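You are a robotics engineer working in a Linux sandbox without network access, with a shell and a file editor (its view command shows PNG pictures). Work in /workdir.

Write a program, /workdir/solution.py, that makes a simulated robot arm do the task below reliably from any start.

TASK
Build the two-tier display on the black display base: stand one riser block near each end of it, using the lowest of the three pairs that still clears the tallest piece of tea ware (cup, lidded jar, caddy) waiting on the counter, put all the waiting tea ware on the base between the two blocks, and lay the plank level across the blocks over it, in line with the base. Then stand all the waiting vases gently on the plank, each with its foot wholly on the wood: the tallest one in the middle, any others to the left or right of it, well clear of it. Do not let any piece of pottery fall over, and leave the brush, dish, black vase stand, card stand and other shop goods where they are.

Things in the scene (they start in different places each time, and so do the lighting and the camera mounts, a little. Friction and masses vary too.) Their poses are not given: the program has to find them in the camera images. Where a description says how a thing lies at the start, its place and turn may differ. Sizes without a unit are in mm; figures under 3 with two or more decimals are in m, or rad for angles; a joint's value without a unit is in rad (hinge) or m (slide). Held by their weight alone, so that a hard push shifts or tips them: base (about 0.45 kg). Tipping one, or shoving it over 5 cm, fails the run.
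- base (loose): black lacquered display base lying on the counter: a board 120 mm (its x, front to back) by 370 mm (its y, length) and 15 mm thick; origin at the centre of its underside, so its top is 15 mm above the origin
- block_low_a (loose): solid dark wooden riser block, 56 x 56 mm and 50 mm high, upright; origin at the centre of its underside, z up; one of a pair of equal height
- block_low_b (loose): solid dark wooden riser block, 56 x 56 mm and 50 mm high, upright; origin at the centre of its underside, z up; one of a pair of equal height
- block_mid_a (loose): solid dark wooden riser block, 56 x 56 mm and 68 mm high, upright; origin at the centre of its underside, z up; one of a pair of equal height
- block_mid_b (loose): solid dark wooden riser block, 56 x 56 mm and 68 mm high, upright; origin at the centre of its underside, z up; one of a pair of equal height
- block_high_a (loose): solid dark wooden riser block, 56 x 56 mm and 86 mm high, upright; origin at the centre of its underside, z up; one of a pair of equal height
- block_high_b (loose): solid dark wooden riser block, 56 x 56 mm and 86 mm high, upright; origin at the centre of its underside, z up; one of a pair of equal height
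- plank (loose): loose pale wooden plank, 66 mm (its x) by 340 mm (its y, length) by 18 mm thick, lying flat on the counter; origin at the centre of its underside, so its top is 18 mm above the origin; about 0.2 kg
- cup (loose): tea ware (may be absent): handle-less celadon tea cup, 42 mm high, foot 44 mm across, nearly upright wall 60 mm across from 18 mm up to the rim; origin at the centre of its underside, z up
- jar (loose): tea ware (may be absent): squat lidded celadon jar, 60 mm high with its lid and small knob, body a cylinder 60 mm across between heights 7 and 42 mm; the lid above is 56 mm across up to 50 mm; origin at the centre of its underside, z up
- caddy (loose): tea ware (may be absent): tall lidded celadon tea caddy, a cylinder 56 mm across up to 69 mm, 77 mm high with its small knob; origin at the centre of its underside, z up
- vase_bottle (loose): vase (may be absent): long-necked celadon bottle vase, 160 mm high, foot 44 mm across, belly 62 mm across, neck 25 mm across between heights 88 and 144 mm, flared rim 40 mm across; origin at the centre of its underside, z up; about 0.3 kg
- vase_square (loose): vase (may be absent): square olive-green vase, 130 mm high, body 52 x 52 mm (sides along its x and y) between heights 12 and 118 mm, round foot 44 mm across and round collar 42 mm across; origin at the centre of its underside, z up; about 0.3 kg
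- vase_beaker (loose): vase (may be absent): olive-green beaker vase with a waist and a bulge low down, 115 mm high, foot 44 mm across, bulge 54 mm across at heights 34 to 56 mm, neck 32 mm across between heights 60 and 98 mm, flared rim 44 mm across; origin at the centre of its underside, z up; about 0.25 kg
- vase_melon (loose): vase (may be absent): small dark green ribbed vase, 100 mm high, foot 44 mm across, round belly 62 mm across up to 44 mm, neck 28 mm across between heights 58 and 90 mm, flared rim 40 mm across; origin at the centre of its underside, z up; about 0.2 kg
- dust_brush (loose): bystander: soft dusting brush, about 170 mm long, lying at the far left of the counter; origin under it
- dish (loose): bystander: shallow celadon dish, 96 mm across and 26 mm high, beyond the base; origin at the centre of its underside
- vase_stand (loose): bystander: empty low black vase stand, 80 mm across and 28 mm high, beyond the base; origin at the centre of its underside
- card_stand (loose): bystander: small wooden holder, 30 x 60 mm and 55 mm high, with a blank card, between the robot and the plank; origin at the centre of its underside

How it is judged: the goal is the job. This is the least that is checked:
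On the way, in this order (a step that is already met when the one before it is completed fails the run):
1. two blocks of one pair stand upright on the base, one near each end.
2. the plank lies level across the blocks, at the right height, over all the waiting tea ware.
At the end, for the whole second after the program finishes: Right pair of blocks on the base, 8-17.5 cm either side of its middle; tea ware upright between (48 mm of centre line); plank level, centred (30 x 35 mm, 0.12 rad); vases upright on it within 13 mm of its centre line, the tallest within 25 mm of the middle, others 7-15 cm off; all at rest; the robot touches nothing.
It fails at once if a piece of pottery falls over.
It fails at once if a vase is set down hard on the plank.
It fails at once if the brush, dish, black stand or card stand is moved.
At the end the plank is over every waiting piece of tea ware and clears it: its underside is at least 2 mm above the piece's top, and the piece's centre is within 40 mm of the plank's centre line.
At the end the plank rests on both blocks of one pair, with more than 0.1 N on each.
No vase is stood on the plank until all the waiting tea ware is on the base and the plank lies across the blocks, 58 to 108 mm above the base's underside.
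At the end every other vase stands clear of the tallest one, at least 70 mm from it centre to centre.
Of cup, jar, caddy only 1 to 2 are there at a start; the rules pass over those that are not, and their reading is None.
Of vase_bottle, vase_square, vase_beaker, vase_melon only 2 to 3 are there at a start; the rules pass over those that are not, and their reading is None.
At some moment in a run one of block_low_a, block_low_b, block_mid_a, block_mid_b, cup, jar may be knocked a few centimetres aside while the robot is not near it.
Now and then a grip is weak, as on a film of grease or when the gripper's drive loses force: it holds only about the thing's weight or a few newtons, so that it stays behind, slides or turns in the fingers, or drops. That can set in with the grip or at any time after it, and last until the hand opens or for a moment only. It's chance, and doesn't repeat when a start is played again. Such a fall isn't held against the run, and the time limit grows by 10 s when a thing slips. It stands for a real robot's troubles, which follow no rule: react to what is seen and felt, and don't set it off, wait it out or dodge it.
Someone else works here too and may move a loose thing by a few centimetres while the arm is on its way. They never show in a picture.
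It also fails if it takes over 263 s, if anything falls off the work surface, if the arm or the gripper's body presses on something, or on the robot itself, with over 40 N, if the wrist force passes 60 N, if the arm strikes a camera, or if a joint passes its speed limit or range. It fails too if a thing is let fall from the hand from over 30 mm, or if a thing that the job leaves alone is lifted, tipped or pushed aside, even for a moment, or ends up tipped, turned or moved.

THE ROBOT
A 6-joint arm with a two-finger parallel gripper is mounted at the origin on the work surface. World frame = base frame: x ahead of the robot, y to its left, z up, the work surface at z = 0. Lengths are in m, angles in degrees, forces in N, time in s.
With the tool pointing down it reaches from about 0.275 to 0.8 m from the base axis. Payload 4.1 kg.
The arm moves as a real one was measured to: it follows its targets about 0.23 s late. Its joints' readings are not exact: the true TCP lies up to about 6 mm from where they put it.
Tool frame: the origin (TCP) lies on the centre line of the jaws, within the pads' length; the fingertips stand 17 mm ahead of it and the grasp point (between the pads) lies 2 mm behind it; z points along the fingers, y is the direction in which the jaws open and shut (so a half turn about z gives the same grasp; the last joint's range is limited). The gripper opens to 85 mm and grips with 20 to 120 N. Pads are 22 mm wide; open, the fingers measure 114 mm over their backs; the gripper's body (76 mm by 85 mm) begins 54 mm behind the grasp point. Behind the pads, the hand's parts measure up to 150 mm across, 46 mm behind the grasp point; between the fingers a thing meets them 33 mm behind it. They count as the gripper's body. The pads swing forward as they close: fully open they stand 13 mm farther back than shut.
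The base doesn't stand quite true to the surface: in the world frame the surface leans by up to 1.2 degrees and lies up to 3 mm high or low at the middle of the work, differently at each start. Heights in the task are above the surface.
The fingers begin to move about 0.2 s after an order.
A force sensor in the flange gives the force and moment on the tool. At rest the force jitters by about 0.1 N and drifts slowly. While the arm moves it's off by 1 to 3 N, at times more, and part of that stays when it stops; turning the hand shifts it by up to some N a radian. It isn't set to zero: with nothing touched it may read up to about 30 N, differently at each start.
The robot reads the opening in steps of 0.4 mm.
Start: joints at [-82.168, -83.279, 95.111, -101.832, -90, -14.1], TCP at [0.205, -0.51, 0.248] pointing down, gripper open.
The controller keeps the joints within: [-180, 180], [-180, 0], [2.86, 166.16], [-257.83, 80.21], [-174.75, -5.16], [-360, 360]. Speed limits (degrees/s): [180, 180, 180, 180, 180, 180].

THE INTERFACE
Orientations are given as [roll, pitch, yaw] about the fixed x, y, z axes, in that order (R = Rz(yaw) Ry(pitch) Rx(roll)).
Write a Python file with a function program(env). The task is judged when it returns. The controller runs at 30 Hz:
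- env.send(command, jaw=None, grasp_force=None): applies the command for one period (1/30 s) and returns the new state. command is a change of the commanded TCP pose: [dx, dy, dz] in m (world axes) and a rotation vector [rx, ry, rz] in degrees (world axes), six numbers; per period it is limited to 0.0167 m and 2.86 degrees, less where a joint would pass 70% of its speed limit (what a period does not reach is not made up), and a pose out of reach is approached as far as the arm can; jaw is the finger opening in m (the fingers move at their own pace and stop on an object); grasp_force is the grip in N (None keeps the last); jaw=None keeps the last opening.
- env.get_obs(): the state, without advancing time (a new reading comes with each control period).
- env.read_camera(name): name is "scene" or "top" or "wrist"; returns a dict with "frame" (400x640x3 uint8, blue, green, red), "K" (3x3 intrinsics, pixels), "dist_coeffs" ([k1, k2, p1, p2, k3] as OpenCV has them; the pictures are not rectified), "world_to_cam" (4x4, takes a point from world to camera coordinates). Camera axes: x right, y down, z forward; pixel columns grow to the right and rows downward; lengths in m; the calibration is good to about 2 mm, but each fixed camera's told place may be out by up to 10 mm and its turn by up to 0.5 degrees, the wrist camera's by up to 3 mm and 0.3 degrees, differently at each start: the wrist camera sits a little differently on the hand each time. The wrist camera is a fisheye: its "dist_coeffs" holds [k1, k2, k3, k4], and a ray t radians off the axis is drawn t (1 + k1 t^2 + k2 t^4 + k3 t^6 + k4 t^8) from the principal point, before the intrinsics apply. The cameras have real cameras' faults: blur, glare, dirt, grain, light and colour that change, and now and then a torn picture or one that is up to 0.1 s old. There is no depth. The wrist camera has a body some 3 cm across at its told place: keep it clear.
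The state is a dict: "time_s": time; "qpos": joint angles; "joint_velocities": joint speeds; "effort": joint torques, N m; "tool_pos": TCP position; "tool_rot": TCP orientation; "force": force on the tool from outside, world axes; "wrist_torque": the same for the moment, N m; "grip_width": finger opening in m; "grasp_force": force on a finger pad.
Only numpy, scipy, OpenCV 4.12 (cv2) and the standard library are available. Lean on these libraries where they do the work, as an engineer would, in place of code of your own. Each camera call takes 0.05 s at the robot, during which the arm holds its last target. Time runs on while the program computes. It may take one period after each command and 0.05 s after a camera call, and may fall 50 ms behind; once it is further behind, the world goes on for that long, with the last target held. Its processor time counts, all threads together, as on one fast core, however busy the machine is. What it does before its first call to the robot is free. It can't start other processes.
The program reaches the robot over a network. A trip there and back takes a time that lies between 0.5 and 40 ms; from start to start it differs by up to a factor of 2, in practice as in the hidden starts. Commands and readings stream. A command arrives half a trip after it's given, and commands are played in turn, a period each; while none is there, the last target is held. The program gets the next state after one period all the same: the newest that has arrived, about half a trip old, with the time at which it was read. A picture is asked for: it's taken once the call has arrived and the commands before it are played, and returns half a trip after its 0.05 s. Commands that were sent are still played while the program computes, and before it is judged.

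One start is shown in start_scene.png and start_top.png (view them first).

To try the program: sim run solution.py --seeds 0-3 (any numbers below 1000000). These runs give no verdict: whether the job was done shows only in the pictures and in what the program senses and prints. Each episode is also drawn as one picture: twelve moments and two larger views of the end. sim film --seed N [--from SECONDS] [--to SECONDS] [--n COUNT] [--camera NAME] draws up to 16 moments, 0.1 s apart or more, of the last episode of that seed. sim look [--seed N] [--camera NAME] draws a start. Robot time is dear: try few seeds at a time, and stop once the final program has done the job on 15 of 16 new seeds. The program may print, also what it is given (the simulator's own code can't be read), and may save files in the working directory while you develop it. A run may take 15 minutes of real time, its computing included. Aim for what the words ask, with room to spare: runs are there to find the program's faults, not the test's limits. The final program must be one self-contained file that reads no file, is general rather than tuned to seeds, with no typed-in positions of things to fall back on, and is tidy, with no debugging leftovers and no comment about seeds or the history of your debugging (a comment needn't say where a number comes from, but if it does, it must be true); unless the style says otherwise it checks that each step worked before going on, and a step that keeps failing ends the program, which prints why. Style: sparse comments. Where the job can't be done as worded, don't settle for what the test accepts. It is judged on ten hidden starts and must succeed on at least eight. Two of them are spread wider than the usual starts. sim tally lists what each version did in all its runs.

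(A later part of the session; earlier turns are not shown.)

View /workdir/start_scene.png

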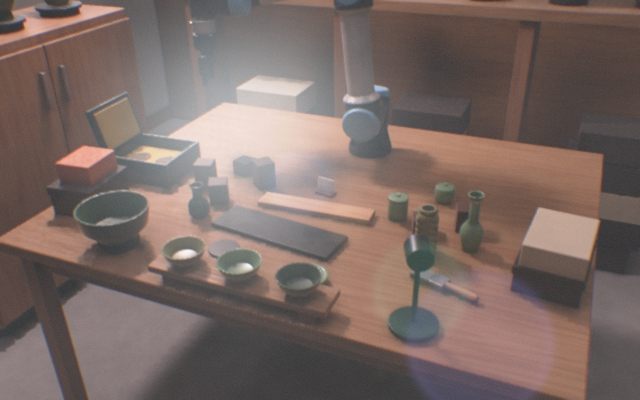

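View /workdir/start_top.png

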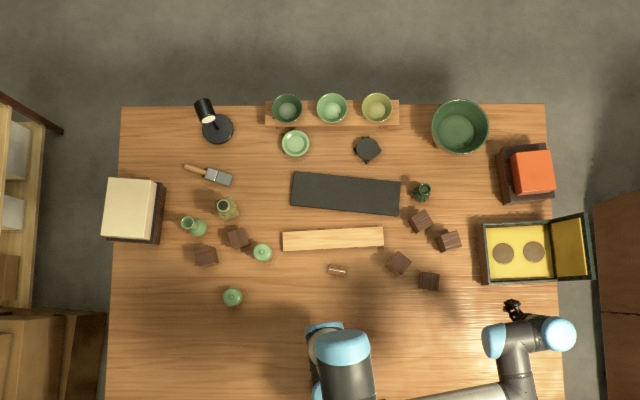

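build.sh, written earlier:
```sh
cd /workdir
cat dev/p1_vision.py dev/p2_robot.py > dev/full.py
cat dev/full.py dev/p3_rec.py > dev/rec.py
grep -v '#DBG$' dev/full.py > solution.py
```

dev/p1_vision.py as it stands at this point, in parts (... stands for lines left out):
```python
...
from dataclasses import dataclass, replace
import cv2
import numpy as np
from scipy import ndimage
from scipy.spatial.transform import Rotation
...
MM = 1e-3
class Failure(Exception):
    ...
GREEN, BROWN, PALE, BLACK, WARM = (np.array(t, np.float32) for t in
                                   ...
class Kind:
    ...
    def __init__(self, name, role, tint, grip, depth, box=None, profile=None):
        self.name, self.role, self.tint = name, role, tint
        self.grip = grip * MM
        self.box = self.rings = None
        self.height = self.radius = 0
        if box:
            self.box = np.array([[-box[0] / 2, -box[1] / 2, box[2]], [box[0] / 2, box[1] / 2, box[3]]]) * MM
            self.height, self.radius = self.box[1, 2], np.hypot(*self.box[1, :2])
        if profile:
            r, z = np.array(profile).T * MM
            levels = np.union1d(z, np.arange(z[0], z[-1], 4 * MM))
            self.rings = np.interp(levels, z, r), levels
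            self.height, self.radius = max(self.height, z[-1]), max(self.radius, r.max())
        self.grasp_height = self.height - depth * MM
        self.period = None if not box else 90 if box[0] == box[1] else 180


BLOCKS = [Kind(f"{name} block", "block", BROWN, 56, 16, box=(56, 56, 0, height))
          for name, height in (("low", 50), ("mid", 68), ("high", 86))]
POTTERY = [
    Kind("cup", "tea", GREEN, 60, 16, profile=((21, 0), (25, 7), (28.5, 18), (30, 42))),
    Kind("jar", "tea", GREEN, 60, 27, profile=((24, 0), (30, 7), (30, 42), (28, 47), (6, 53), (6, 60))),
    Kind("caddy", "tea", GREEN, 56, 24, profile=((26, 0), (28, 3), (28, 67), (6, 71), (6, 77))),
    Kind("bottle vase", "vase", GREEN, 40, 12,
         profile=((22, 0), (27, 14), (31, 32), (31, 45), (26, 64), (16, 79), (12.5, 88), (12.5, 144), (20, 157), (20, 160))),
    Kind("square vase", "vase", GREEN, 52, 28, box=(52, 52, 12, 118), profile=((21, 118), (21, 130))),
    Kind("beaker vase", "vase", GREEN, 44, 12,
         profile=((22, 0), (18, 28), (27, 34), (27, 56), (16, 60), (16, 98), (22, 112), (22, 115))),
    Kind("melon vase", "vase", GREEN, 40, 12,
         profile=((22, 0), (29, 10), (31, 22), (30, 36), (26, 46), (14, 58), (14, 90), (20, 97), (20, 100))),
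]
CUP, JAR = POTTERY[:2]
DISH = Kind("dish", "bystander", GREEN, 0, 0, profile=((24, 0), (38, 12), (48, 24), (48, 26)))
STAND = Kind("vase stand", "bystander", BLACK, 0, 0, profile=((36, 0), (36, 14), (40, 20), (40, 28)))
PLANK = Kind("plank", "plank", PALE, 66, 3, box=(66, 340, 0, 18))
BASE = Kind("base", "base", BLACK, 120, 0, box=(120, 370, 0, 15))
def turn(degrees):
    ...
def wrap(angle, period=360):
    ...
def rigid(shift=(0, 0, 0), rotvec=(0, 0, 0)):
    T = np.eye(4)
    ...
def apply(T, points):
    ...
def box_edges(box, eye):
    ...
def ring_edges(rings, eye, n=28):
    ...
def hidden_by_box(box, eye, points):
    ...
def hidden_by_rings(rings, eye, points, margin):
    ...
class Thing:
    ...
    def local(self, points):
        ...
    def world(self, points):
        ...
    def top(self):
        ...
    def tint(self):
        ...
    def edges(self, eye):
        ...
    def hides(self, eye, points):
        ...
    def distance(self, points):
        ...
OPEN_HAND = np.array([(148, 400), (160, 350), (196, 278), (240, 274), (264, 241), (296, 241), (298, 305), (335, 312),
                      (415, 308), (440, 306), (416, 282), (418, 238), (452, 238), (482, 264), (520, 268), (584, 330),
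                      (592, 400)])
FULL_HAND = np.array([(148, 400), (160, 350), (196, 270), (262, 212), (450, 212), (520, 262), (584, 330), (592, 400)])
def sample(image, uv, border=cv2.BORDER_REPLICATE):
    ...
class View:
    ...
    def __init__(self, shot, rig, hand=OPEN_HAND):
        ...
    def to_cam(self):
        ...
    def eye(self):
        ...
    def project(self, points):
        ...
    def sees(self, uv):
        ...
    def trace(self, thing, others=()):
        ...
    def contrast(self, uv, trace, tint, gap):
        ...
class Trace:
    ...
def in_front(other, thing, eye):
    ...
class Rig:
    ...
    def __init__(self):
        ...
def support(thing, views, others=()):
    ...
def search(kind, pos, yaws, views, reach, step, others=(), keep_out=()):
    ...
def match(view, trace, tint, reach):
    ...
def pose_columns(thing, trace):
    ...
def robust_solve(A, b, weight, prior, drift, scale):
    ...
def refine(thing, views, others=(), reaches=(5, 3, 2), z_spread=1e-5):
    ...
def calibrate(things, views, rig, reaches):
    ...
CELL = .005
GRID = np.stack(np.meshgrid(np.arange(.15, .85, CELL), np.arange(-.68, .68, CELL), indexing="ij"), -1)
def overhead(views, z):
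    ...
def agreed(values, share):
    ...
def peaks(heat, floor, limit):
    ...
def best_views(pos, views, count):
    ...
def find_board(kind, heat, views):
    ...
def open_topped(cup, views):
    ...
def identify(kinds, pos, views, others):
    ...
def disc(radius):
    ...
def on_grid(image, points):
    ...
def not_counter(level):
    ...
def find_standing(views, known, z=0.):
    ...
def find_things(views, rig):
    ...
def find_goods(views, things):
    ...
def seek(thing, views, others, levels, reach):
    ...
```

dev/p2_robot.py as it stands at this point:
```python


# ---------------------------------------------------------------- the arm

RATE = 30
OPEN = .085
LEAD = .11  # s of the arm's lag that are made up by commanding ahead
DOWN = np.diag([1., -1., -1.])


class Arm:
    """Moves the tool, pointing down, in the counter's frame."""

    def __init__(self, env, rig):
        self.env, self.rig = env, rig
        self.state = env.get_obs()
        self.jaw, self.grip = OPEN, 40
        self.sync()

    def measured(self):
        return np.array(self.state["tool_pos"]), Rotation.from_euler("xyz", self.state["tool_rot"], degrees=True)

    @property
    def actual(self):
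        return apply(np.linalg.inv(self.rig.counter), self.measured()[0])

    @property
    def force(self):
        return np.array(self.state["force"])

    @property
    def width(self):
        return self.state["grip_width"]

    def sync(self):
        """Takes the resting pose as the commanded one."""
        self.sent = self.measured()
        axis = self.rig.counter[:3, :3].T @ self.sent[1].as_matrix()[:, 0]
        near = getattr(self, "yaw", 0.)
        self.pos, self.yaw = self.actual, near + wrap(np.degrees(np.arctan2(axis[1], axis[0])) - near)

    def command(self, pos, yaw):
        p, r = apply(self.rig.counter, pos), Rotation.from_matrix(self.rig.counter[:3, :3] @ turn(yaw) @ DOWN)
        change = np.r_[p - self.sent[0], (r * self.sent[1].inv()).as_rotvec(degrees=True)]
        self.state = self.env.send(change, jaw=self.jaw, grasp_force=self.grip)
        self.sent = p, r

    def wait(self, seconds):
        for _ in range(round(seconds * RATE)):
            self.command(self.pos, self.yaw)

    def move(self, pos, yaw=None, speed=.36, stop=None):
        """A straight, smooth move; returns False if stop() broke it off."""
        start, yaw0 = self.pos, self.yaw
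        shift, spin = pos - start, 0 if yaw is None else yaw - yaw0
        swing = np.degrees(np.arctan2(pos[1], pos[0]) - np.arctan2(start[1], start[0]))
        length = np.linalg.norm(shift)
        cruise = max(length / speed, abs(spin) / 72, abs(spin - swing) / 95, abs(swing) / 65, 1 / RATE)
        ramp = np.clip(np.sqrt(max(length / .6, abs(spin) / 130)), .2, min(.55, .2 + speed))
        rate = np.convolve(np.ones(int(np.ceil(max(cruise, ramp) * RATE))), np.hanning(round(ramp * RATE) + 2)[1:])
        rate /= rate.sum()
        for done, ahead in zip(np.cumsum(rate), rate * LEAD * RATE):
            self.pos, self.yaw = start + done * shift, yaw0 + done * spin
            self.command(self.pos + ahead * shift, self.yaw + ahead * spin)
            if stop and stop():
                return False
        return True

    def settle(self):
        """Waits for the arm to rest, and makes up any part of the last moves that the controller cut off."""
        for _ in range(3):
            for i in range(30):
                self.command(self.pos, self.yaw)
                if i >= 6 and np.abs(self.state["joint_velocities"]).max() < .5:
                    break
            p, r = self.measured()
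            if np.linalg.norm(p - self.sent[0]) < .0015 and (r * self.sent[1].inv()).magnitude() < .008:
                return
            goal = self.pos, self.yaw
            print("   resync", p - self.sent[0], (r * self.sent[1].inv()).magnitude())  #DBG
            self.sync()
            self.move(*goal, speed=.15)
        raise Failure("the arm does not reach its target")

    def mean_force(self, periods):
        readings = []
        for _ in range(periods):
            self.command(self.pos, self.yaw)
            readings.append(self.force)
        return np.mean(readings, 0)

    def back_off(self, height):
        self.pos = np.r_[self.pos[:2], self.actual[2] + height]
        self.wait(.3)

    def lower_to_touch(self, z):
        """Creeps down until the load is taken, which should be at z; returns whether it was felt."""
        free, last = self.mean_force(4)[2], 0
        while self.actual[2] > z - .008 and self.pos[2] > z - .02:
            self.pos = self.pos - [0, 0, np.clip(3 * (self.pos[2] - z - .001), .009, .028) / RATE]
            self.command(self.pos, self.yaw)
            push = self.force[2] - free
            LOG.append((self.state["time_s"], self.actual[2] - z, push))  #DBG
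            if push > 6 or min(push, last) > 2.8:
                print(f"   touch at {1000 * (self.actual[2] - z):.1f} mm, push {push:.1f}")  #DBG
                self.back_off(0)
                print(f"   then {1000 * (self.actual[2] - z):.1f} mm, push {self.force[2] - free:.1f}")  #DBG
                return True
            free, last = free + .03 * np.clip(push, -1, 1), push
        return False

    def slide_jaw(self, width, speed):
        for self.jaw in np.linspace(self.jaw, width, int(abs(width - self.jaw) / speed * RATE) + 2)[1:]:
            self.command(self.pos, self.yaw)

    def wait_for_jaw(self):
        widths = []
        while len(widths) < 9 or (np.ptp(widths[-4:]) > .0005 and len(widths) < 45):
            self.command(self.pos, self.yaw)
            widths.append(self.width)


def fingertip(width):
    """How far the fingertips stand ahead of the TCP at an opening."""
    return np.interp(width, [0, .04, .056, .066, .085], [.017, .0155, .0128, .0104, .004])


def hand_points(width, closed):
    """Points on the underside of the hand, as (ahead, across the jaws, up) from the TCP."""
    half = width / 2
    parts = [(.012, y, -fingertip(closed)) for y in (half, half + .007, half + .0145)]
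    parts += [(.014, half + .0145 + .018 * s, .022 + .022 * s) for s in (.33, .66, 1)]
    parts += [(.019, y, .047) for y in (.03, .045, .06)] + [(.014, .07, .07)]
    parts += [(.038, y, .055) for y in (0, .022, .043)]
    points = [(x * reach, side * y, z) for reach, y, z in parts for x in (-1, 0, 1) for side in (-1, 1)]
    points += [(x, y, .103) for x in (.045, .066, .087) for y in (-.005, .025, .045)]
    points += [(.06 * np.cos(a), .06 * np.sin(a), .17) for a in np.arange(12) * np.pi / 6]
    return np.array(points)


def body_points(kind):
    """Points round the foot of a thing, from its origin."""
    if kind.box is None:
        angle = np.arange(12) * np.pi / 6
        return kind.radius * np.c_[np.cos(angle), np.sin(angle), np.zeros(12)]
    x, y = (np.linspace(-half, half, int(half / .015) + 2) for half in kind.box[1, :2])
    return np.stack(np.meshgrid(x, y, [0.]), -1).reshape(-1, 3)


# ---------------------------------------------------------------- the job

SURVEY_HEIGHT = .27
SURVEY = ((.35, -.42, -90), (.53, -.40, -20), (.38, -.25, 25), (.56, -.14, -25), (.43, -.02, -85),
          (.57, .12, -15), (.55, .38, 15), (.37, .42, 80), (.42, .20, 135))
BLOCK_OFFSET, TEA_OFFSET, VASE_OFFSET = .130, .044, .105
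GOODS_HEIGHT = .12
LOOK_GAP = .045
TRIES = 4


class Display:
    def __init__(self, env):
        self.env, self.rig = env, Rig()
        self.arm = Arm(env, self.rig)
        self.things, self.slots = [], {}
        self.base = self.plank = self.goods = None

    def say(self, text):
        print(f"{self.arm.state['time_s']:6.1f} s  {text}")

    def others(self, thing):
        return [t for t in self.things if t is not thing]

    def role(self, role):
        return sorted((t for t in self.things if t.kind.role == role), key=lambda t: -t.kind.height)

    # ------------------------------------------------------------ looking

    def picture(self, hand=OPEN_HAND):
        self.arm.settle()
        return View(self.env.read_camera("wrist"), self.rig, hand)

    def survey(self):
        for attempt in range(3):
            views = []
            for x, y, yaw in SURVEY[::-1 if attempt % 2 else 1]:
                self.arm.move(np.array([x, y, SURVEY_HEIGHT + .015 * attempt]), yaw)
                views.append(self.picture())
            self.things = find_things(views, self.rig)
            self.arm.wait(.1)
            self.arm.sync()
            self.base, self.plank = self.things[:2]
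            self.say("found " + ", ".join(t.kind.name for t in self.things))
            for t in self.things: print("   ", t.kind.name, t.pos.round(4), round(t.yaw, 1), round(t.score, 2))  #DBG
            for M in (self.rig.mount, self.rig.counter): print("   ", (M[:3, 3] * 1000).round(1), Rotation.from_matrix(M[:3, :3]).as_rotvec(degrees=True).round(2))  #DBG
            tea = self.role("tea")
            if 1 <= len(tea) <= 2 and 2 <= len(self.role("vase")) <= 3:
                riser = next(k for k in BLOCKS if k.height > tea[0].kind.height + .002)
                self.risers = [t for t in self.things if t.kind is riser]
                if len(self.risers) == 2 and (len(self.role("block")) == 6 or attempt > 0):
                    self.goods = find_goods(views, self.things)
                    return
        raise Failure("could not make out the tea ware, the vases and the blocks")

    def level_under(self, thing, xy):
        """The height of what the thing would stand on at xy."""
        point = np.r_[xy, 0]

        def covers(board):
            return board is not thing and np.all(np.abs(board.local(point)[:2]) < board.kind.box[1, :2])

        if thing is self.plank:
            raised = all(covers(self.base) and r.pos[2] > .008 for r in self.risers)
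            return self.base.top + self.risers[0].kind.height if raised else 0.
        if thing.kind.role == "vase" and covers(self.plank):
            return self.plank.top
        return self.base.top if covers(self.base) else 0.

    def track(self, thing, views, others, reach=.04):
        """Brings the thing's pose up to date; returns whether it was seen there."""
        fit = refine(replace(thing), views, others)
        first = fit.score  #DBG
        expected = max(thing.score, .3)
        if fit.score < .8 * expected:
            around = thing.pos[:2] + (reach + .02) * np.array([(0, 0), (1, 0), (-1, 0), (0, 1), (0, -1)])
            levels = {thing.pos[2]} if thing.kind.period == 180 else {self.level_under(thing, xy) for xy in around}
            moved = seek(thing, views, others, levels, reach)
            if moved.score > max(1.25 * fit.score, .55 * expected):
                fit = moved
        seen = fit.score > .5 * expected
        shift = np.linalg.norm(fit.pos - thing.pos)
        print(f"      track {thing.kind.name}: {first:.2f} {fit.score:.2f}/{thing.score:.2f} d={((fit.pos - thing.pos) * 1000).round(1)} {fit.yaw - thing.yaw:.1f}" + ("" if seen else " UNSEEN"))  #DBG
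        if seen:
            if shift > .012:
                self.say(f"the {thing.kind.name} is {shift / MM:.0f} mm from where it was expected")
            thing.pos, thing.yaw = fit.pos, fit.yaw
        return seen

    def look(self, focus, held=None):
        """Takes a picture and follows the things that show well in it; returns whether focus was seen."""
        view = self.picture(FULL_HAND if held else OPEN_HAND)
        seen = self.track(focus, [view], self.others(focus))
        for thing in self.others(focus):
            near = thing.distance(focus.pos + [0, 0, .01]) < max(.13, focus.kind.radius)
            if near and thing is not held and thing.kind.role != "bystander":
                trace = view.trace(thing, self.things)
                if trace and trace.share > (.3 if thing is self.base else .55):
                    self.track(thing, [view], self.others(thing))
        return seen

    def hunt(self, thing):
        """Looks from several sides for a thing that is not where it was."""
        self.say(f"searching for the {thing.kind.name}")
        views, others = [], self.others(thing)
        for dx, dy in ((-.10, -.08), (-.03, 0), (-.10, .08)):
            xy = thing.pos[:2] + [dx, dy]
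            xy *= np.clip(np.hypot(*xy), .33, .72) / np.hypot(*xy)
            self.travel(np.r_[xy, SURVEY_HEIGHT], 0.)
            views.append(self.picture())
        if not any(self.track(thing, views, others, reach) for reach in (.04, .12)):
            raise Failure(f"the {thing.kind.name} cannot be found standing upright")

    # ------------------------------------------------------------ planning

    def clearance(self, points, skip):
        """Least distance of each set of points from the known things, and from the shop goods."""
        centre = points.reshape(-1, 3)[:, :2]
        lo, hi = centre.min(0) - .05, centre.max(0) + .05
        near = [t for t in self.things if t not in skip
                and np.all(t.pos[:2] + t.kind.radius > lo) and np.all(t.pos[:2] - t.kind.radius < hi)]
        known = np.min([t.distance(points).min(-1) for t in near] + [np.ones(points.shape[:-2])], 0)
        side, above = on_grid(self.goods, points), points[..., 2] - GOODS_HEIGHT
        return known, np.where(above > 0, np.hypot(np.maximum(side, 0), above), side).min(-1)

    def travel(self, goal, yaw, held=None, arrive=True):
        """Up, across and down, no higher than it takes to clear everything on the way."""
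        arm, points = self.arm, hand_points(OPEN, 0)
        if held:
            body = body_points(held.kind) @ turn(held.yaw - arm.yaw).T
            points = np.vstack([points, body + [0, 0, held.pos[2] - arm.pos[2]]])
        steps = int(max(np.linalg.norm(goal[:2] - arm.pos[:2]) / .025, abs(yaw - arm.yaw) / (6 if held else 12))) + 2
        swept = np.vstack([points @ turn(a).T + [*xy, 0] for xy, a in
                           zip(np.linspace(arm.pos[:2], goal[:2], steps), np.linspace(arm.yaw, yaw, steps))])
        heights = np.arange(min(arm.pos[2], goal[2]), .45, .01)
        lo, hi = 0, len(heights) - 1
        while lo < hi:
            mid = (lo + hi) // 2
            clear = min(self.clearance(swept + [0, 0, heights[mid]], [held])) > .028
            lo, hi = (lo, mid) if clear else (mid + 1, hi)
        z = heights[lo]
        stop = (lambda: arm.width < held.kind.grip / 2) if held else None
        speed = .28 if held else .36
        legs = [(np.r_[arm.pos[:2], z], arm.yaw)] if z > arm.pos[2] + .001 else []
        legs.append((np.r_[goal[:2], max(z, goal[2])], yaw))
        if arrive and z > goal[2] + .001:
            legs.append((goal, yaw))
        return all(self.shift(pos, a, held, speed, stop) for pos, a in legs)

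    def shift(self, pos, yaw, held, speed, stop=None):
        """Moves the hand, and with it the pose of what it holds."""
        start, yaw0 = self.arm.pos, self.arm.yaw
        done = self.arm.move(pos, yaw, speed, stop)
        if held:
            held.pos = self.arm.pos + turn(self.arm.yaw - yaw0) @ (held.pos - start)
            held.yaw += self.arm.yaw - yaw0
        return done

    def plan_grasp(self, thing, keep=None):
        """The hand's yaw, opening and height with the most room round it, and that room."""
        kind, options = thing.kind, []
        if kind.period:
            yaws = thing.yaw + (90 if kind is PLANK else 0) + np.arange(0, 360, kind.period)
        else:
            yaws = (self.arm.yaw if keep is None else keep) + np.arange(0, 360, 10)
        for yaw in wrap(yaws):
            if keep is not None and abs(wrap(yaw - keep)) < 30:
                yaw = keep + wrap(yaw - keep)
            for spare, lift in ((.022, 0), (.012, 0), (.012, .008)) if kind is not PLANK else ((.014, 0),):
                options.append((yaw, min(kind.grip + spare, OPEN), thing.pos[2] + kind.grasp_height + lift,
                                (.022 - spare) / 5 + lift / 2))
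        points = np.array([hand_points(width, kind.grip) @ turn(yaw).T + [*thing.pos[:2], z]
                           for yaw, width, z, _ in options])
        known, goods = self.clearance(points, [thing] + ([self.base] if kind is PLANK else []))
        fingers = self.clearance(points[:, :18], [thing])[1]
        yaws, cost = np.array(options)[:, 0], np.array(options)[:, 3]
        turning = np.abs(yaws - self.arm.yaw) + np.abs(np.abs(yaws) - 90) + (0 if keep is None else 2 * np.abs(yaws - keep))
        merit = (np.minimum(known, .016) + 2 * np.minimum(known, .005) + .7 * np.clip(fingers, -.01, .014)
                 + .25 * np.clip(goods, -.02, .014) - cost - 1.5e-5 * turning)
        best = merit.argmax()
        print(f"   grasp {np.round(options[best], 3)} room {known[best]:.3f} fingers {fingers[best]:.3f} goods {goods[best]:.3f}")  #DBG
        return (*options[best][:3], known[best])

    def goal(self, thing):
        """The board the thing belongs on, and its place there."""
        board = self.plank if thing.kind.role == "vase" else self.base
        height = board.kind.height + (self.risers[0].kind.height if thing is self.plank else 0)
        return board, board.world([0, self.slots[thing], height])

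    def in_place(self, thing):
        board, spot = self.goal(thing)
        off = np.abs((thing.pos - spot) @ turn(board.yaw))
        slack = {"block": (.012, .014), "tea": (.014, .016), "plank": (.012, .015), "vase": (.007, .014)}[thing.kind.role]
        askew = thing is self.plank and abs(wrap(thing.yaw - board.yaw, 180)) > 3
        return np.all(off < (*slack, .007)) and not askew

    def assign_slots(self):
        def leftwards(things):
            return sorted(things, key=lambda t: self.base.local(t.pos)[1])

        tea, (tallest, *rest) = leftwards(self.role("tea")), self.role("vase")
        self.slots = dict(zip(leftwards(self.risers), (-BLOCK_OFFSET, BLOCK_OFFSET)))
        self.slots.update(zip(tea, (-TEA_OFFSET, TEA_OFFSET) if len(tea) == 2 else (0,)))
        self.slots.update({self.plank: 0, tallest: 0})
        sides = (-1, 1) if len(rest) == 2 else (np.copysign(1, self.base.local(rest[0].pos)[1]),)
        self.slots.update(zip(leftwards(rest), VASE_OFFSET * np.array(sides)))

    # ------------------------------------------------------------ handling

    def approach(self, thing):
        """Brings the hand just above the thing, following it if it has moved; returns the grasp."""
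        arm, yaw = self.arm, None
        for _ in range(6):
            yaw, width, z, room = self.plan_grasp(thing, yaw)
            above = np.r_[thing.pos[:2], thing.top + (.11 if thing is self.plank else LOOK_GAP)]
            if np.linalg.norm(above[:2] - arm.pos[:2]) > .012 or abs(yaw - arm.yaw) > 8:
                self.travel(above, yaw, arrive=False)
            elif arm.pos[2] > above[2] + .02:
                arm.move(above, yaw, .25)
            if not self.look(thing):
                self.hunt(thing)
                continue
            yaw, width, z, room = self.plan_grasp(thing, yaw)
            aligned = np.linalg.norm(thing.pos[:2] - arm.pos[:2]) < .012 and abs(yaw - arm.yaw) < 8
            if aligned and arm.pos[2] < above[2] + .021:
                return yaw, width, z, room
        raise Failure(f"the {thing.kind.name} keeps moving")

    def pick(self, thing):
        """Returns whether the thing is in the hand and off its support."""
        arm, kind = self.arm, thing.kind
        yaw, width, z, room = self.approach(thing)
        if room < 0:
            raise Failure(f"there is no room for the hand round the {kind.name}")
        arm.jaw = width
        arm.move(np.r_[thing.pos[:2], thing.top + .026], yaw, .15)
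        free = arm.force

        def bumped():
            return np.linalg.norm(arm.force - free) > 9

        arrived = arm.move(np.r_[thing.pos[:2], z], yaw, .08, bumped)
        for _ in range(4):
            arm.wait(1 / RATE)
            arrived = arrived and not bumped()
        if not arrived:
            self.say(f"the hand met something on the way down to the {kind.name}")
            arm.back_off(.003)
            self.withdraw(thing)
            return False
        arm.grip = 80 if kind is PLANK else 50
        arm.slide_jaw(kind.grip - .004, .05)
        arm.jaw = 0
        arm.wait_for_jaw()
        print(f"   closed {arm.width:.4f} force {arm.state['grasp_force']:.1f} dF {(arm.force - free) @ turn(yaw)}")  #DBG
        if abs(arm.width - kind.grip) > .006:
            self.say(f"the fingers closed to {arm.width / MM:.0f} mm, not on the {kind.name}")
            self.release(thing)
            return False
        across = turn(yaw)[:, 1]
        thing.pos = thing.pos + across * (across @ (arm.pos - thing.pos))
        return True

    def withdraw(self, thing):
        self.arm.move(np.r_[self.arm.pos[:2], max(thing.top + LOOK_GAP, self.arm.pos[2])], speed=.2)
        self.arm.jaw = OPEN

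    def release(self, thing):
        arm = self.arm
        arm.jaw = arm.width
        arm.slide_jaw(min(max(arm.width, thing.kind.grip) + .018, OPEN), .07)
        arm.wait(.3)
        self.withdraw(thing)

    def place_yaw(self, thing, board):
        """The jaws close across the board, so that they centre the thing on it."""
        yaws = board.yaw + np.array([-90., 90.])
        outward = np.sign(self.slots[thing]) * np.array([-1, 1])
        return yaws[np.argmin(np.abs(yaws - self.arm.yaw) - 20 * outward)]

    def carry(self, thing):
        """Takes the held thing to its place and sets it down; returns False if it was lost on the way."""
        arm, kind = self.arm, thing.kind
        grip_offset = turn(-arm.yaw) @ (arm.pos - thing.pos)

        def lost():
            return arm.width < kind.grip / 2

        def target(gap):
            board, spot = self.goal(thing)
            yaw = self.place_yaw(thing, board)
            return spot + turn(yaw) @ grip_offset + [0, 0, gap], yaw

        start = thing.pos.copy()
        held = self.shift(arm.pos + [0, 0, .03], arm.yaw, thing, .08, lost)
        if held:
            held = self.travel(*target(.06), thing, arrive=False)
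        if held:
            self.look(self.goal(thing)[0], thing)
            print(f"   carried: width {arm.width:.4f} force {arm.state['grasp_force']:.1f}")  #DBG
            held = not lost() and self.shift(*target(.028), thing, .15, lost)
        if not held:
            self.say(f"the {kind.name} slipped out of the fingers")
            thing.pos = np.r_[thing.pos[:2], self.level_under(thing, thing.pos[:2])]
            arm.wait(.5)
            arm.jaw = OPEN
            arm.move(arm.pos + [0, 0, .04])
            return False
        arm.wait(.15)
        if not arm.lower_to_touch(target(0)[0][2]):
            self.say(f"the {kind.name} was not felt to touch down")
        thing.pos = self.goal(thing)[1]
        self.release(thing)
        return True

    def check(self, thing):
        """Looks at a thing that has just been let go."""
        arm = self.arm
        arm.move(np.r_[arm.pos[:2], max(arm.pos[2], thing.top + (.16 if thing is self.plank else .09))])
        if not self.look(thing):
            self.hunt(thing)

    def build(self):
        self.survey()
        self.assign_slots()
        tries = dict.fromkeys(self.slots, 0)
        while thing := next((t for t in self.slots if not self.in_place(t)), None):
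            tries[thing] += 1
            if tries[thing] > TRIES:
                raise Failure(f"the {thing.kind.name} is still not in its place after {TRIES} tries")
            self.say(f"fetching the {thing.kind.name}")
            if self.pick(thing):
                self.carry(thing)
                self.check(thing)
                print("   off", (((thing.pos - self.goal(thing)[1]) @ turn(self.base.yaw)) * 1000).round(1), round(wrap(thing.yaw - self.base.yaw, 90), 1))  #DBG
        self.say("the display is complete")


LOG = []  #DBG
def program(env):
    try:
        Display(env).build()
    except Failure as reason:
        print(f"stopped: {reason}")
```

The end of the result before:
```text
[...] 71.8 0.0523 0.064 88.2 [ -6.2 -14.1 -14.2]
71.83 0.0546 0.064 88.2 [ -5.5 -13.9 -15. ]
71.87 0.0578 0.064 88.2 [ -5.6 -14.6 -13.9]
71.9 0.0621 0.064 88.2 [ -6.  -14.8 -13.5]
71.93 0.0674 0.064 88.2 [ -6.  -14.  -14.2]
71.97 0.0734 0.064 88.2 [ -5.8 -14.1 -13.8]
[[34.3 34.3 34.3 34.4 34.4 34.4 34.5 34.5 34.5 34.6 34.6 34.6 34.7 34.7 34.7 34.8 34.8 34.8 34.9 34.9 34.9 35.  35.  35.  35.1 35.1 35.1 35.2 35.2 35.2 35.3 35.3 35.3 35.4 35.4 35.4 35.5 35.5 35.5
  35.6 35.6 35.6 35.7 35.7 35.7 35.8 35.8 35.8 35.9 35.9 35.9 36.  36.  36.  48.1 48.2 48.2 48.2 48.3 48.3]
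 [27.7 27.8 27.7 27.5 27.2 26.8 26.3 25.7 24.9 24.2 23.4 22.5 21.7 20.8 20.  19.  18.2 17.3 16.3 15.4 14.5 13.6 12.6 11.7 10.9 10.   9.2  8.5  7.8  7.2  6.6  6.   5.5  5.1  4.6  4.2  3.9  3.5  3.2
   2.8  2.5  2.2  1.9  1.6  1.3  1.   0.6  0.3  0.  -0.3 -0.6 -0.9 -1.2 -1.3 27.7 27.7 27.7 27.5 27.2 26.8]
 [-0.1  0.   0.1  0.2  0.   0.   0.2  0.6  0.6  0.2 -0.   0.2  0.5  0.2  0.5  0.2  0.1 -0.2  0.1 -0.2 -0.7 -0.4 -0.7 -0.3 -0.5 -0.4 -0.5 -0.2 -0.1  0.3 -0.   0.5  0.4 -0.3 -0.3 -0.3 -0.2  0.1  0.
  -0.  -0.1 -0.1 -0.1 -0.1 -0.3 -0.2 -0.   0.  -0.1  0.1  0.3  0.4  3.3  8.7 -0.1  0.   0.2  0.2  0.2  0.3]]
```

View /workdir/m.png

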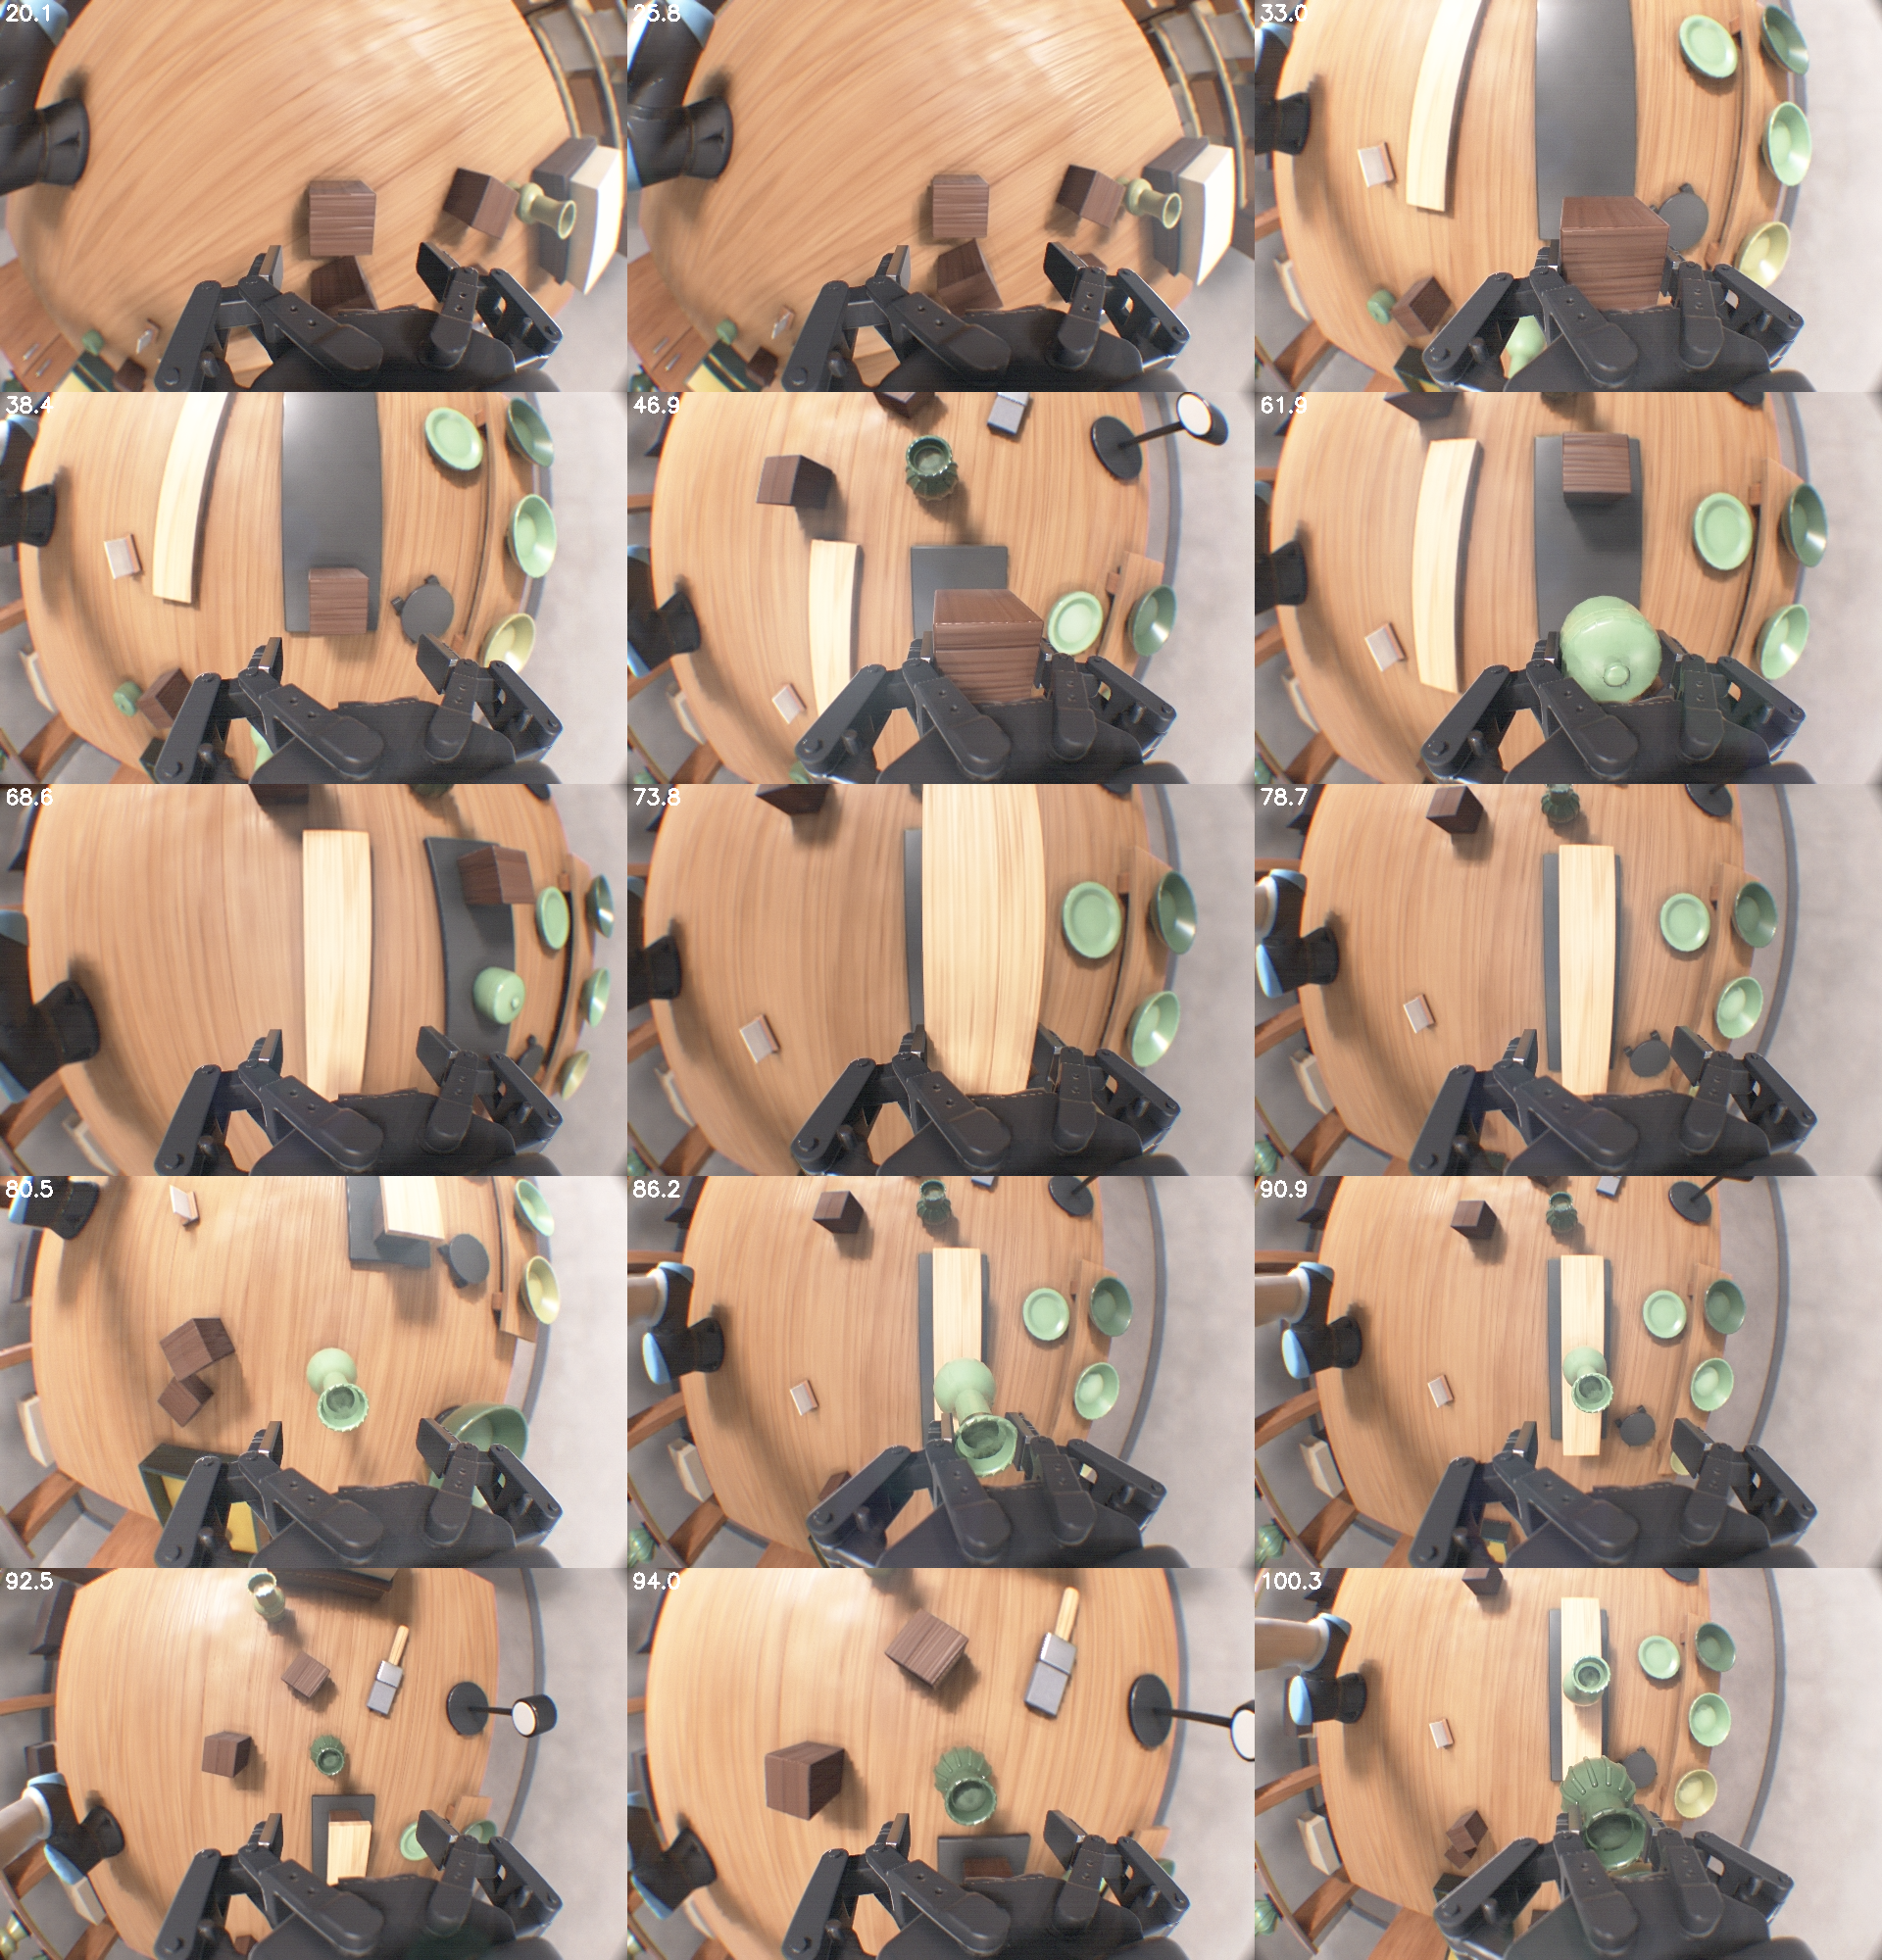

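```bash
cd /workdir; cat > dev/ed.py <<'E'
def edit(path,*pairs):
    s=open(path).read()
    for a,b in pairs:
        assert s.count(a)==1,(s.count(a),a)
        s=s.replace(a,b)
    open(path,'w').write(s)
def between(path,a,b,new):
    s=open(path).read();i=s.index(a);j=s.index(b,i)
    open(path,'w').write(s[:i]+new+s[j:])
V='/workdir/dev/p1_vision.py';R='/workdir/dev/p2_robot.py'
E
cd dev; python3 - <<'E'
from ed import *
edit(V,('"bottle vase", "vase", GREEN, 40','"bottle vase", "vase", GREEN, 36'),('"melon vase", "vase", GREEN, 40','"melon vase", "vase", GREEN, 36'),('"beaker vase", "vase", GREEN, 44','"beaker vase", "vase", GREEN, 41'))
between(R,"    def command(self","    def wait(self",'''    def command(self, pos, yaw):
        """One period towards the pose; what exceeds the controller's step is left for the next."""
        p, r = self.sent
        step = apply(self.rig.counter, pos) - p
        spin = (Rotation.from_matrix(self.rig.counter[:3, :3] @ turn(yaw) @ DOWN) * r.inv()).as_rotvec(degrees=True)
        part = 1 / max(1, np.linalg.norm(step) / .016, np.linalg.norm(spin) / 2.8)
        self.state = self.env.send(part * np.r_[step, spin], jaw=self.jaw, grasp_force=self.grip)
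        self.sent = p + part * step, Rotation.from_rotvec(part * spin, degrees=True) * r

''')
edit(R,('''            if stop and stop():
                return False
''','''            if stop and stop():
                self.pos, self.yaw = self.pos + ahead * shift, self.yaw + ahead * spin
                return False
'''),
("np.clip(3 * (self.pos[2] - z - .001), .009, .028)","np.clip(3 * (self.pos[2] - z - .002), .007, .022)"),
("push > 6 or min(push, last) > 2.8","push > 3.5 or min(push, last) > 2"),
('''    def sync(self):''','''    def weak(self):
        return self.state["grasp_force"] < self.grip / 2

    def sync(self):'''),
("def track(self, thing, views, others, reach=.04)","def track(self, thing, views, others, reach=.08)"),
("for reach in (.04, .12)","for reach in (.08, .16)"),
("< max(.13, focus.kind.radius)","< .19"),
("arm.grip = 80 if kind is PLANK else 50","arm.grip = 60 if kind is PLANK else 50"),
("GOODS_HEIGHT = .12\n","GOODS_HEIGHT = .12\nSTRAY_HEIGHT = .07  # of a thing that may have been knocked anywhere unseen\n"),
("heights = np.arange(min(arm.pos[2], goal[2]), .45, .01)","heights = np.arange(STRAY_HEIGHT + .015 - points[:, 2].min() if held else .2, .48, .01)"),
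("        z = heights[lo]\n        stop = (lambda: arm.width < held.kind.grip / 2) if held else None\n","        z = max(heights[lo], min(arm.pos[2], goal[2]))\n        stop = arm.weak if held else None\n"),
("min(kind.grip + spare, OPEN)","min(kind.grip + spare + (.008 if kind.role == \"vase\" else 0), OPEN)"),
)
between(R,"    def carry(self","    def check(self",'''    def free_spot(self, thing):
        """The nearest place on the counter with room for the held thing and the hand."""
        arm = self.arm
        spots = GRID[::3, ::3].reshape(-1, 2)
        radius = np.hypot(*spots.T)
        spots = spots[(radius > .34) & (radius < .72) & (spots[:, 0] > .24) & (np.abs(spots[:, 1]) < .5)]
        spots = np.vstack([thing.pos[:2], spots[np.argsort(np.hypot(*(spots - thing.pos[:2]).T))]])
        hand = hand_points(OPEN, 0) @ turn(arm.yaw).T + arm.pos - thing.pos
        body = body_points(thing.kind) @ turn(thing.yaw).T + [0, 0, .005]
        points = np.vstack([hand[::2], body, .5 * body])
        for batch in np.array_split(np.c_[spots, np.zeros(len(spots))], len(spots) // 40):
            free = np.minimum(*self.clearance(batch[:, None] + points, [thing])) > .018
            if free.any():
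                return batch[free.argmax()]
        raise Failure(f"there is no free place for the {thing.kind.name}")

    def dropped(self, thing):
        return self.arm.width < thing.kind.grip - .022

    def set_down(self, thing, spot, gap=.028):
        """Lowers the held thing onto the spot below it and lets go."""
        arm = self.arm
        rest = arm.pos + spot - thing.pos
        if arm.pos[2] > rest[2] + gap:
            self.shift(rest + [0, 0, gap], arm.yaw, thing, .15, lambda: self.dropped(thing))
        if self.dropped(thing):
            self.say(f"the {thing.kind.name} fell from the fingers")
            arm.wait(.5)
        elif not arm.lower_to_touch(rest[2]):
            self.say(f"the {thing.kind.name} was not felt to touch down")
        thing.pos = spot
        self.release(thing)

    def rescue(self, thing, start):
        """The grip has weakened: puts the thing down at the nearest safe place."""
        arm = self.arm
        self.say(f"the grip on the {thing.kind.name} is weak")
        t0 = arm.state["time_s"]  #DBG
        print("   at", thing.pos, arm.width)  #DBG
        if np.linalg.norm(thing.pos[:2] - start[:2]) < .006:
            spot = start
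        else:
            spot = self.free_spot(thing)
            if np.linalg.norm(spot[:2] - thing.pos[:2]) > .001:
                self.travel(arm.pos + np.r_[spot[:2] - thing.pos[:2], 0], arm.yaw, thing, lambda: self.dropped(thing))
        if self.dropped(thing):
            spot = np.r_[thing.pos[:2], self.level_under(thing, thing.pos[:2])]
        self.set_down(thing, spot)

    def carry(self, thing):
        """Takes the held thing to its place and sets it down there, or nearer if the grip weakens."""
        arm, start = self.arm, thing.pos.copy()
        grip_offset = turn(-arm.yaw) @ (arm.pos - thing.pos)

        def above(gap):
            board, spot = self.goal(thing)
            yaw = self.place_yaw(thing, board)
            return spot + turn(yaw) @ grip_offset + [0, 0, gap], yaw

        if not (self.shift(arm.pos + [0, 0, .02], arm.yaw, thing, .06, arm.weak)
                and self.travel(*above(.05), thing, arm.weak)):
            return self.rescue(thing, start)
        self.look(self.goal(thing)[0], thing)
        print(f"   carried: width {arm.width:.4f} force {arm.state['grasp_force']:.1f}")  #DBG
        self.shift(*above(.028), thing, .15, lambda: self.dropped(thing))
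        self.set_down(thing, self.goal(thing)[1], .03)

''')
edit(R,("def travel(self, goal, yaw, held=None, arrive=True):","def travel(self, goal, yaw, held=None, stop=None):"),
("Up, across and down, no higher than it takes to clear everything on the way.","Up and across to above the goal, no higher than it takes to clear everything on the way."),
("        stop = arm.weak if held else None\n",""),
("""        if arrive and z > goal[2] + .001:
            legs.append((goal, yaw))
""",""),
("self.travel(above, yaw, arrive=False)","self.travel(above, yaw)"))
E
sh build.sh; cd ..; rm dev/data/r*.pkl; sim run dev/rec.py --seeds 2-7 > dev/log1.txt; grep -vE "^ {6,}(track|grasp|carried|then|touch|fits|closed|off|[a-z ]+\[|\[)" dev/log1.txt | cut -c1-220;  grep -E "UNSEEN|resync" dev/log1.txt
```

```text
seed 2: ran (124.52 s, 9.89 s of it while the program computed)
  peaks (forces smoothed over 0.04 s; joint_speed as a share of its limit): {'wrist_N': 13.19, 'joint_speed': 0.56}; upsets: ['block_low_a was moved 19 mm at 36.3 s', 'cup knocked at 51.5 s']
  printed:
      17.9 s  found base, plank, dish, bottle vase, cup, melon vase, low block, low block, high block, mid block, high block
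      35.5 s  found base, plank, dish, bottle vase, cup, melon vase, high block, mid block, low block, mid block, low block, high block
      35.5 s  fetching the low block
      36.6 s  the low block is 18 mm from where it was expected
      50.4 s  fetching the low block
      65.5 s  fetching the cup
      68.3 s  the cup is 41 mm from where it was expected
      82.8 s  fetching the plank
      96.2 s  fetching the bottle vase
     109.2 s  fetching the melon vase
     123.0 s  the display is complete
    saved 2
seed 3: ran (147.36 s, 6.61 s of it while the program computed)
  peaks (forces smoothed over 0.04 s; joint_speed as a share of its limit): {'wrist_N': 14.5, 'joint_speed': 0.55}; upsets: ['block_low_a was moved 25 mm at 10.4 s', 'cup knocked at 32.2 s']
  printed:
      18.4 s  found base, plank, cup, dish, caddy, square vase, beaker vase, melon vase, high block, mid block, low block, high block, mid block, low block, vase stand
      18.4 s  fetching the high block
      33.2 s  fetching the high block
      46.7 s  fetching the cup
      49.3 s  the cup is 72 mm from where it was expected
      63.2 s  fetching the caddy
      79.0 s  fetching the plank
      92.8 s  fetching the square vase
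     100.7 s  the grip on the square vase is weak
     105.8 s  fetching the square vase
     117.9 s  fetching the melon vase
     132.0 s  fetching the beaker vase
     145.9 s  the display is complete
    saved 3
seed 4: ran (105.58 s, 4.48 s of it while the program computed)
  peaks (forces smoothed over 0.04 s; joint_speed as a share of its limit): {'wrist_N': 44.18, 'joint_speed': 0.55}
  printed:
      17.8 s  found base, plank, dish, jar, square vase, beaker vase, high block, mid block, vase stand, mid block, low block, low block, high block
      17.8 s  fetching the mid block
      31.6 s  fetching the mid block
      47.1 s  fetching the jar
      63.1 s  fetching the plank
      76.0 s  fetching the square vase
      90.7 s  fetching the beaker vase
     104.2 s  the display is complete
    saved 1
seed 5: ran (33.8 s, 4.96 s of it while the program computed)
  peaks (forces smoothed over 0.04 s; joint_speed as a share of its limit): {'wrist_N': 1.44, 'joint_speed': 0.55}
  printed:
      18.3 s  found base, plank, dish, caddy, bottle vase, jar, square vase, melon vase, high block, mid block, low block, low block, mid block, high block
      18.3 s  fetching the high block
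      21.8 s  the high block is 85 mm from where it was expected
      24.1 s  the high block is 109 mm from where it was expected
      26.5 s  the high block is 123 mm from where it was expected
      28.7 s  the high block is 136 mm from where it was expected
      30.7 s  the high block is 75 mm from where it was expected
      32.2 s  the high block is 97 mm from where it was expected
    stopped: the high block keeps moving
    saved 0
seed 6: ran (138.92 s, 8.62 s of it while the program computed)
  peaks (forces smoothed over 0.04 s; joint_speed as a share of its limit): {'wrist_N': 10.65, 'joint_speed': 0.55}; upsets: ['block_low_a knocked at 19.1 s']
  printed:
      18.2 s  found base, plank, dish, caddy, cup, beaker vase, square vase, high block, mid block, low block, high block, mid block, low block, vase stand
      18.2 s  fetching the high block
      21.1 s  the mid block is 118 mm from where it was expected
      21.1 s  the low block is 118 mm from where it was expected
      33.4 s  fetching the high block
      40.2 s  the grip on the high block is weak
      43.0 s  fetching the high block
      55.0 s  fetching the cup
      70.8 s  fetching the caddy
      77.5 s  the grip on the caddy is weak
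      79.9 s  the caddy was not felt to touch down
      82.0 s  fetching the caddy
      94.7 s  fetching the plank
     108.4 s  fetching the square vase
     123.7 s  fetching the beaker vase
     137.5 s  the display is complete
    saved 4
seed 7: ran (151.62 s, 13.28 s of it while the program computed)
  peaks (forces smoothed over 0.04 s; joint_speed as a share of its limit): {'wrist_N': 13.05, 'joint_speed': 0.55}; upsets: ['block_mid_a knocked at 33.2 s']
  printed:
      18.1 s  found base, plank, dish, cup, jar, beaker vase, melon vase, square vase, high block, mid block, low block, mid block, high block, low block
      18.1 s  fetching the mid block
      32.2 s  fetching the mid block
      46.9 s  fetching the cup
      62.3 s  the mid block is 57 mm from where it was expected
      62.3 s  fetching the mid block
      76.1 s  fetching the jar
      90.4 s  fetching the plank
      92.3 s  the mid block is 18 mm from where it was expected
     104.7 s  fetching the mid block
     106.0 s  searching for the mid block
     110.9 s  the mid block is 20 mm from where it was expected
     114.4 s  searching for the mid block
     121.4 s  searching for the mid block
     128.5 s  searching for the mid block
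     135.5 s  searching for the mid block
     143.9 s  searching for the mid block
    stopped: the mid block keeps moving
    saved 5
seed 2 drawn, picture: /workdir/pics/film_15_2.png
seed 3 drawn, picture: /workdir/pics/film_15_3.png
seed 4 drawn, picture: /workdir/pics/film_15_4.png
seed 5 drawn, picture: /workdir/pics/film_15_5.png
seed 6 drawn, picture: /workdir/pics/film_15_6.png
seed 7 drawn, picture: /workdir/pics/film_15_7.png
6 run
       resync [-0.003 -0.003  0.002] 0.015289830699137329
       resync [-0.007 -0.001 -0.   ] 0.02444635041625801
       resync [ 0.002  0.002 -0.   ] 0.00917373387933304
       resync [-0.002 -0.004  0.002] 0.015894169367390208
       resync [ 0.001 -0.002  0.006] 0.006360390377976926
       resync [-0.004 -0.003  0.004] 0.01968921188758865
          track mid block: 0.00 0.00/0.47 d=[-1.2 -3.9  0. ] -0.3 UNSEEN
          track mid block: 0.00 0.00/0.47 d=[0. 0. 0.] 0.0 UNSEEN
          track mid block: 0.00 0.00/0.47 d=[0. 0. 0.] 0.0 UNSEEN
          track mid block: 0.00 0.00/0.47 d=[0. 0. 0.] 0.0 UNSEEN
          track mid block: 0.00 0.00/0.47 d=[0. 0. 0.] 0.0 UNSEEN
          track mid block: 0.00 0.00/0.47 d=[0. 0. 0.] 0.0 UNSEEN
```

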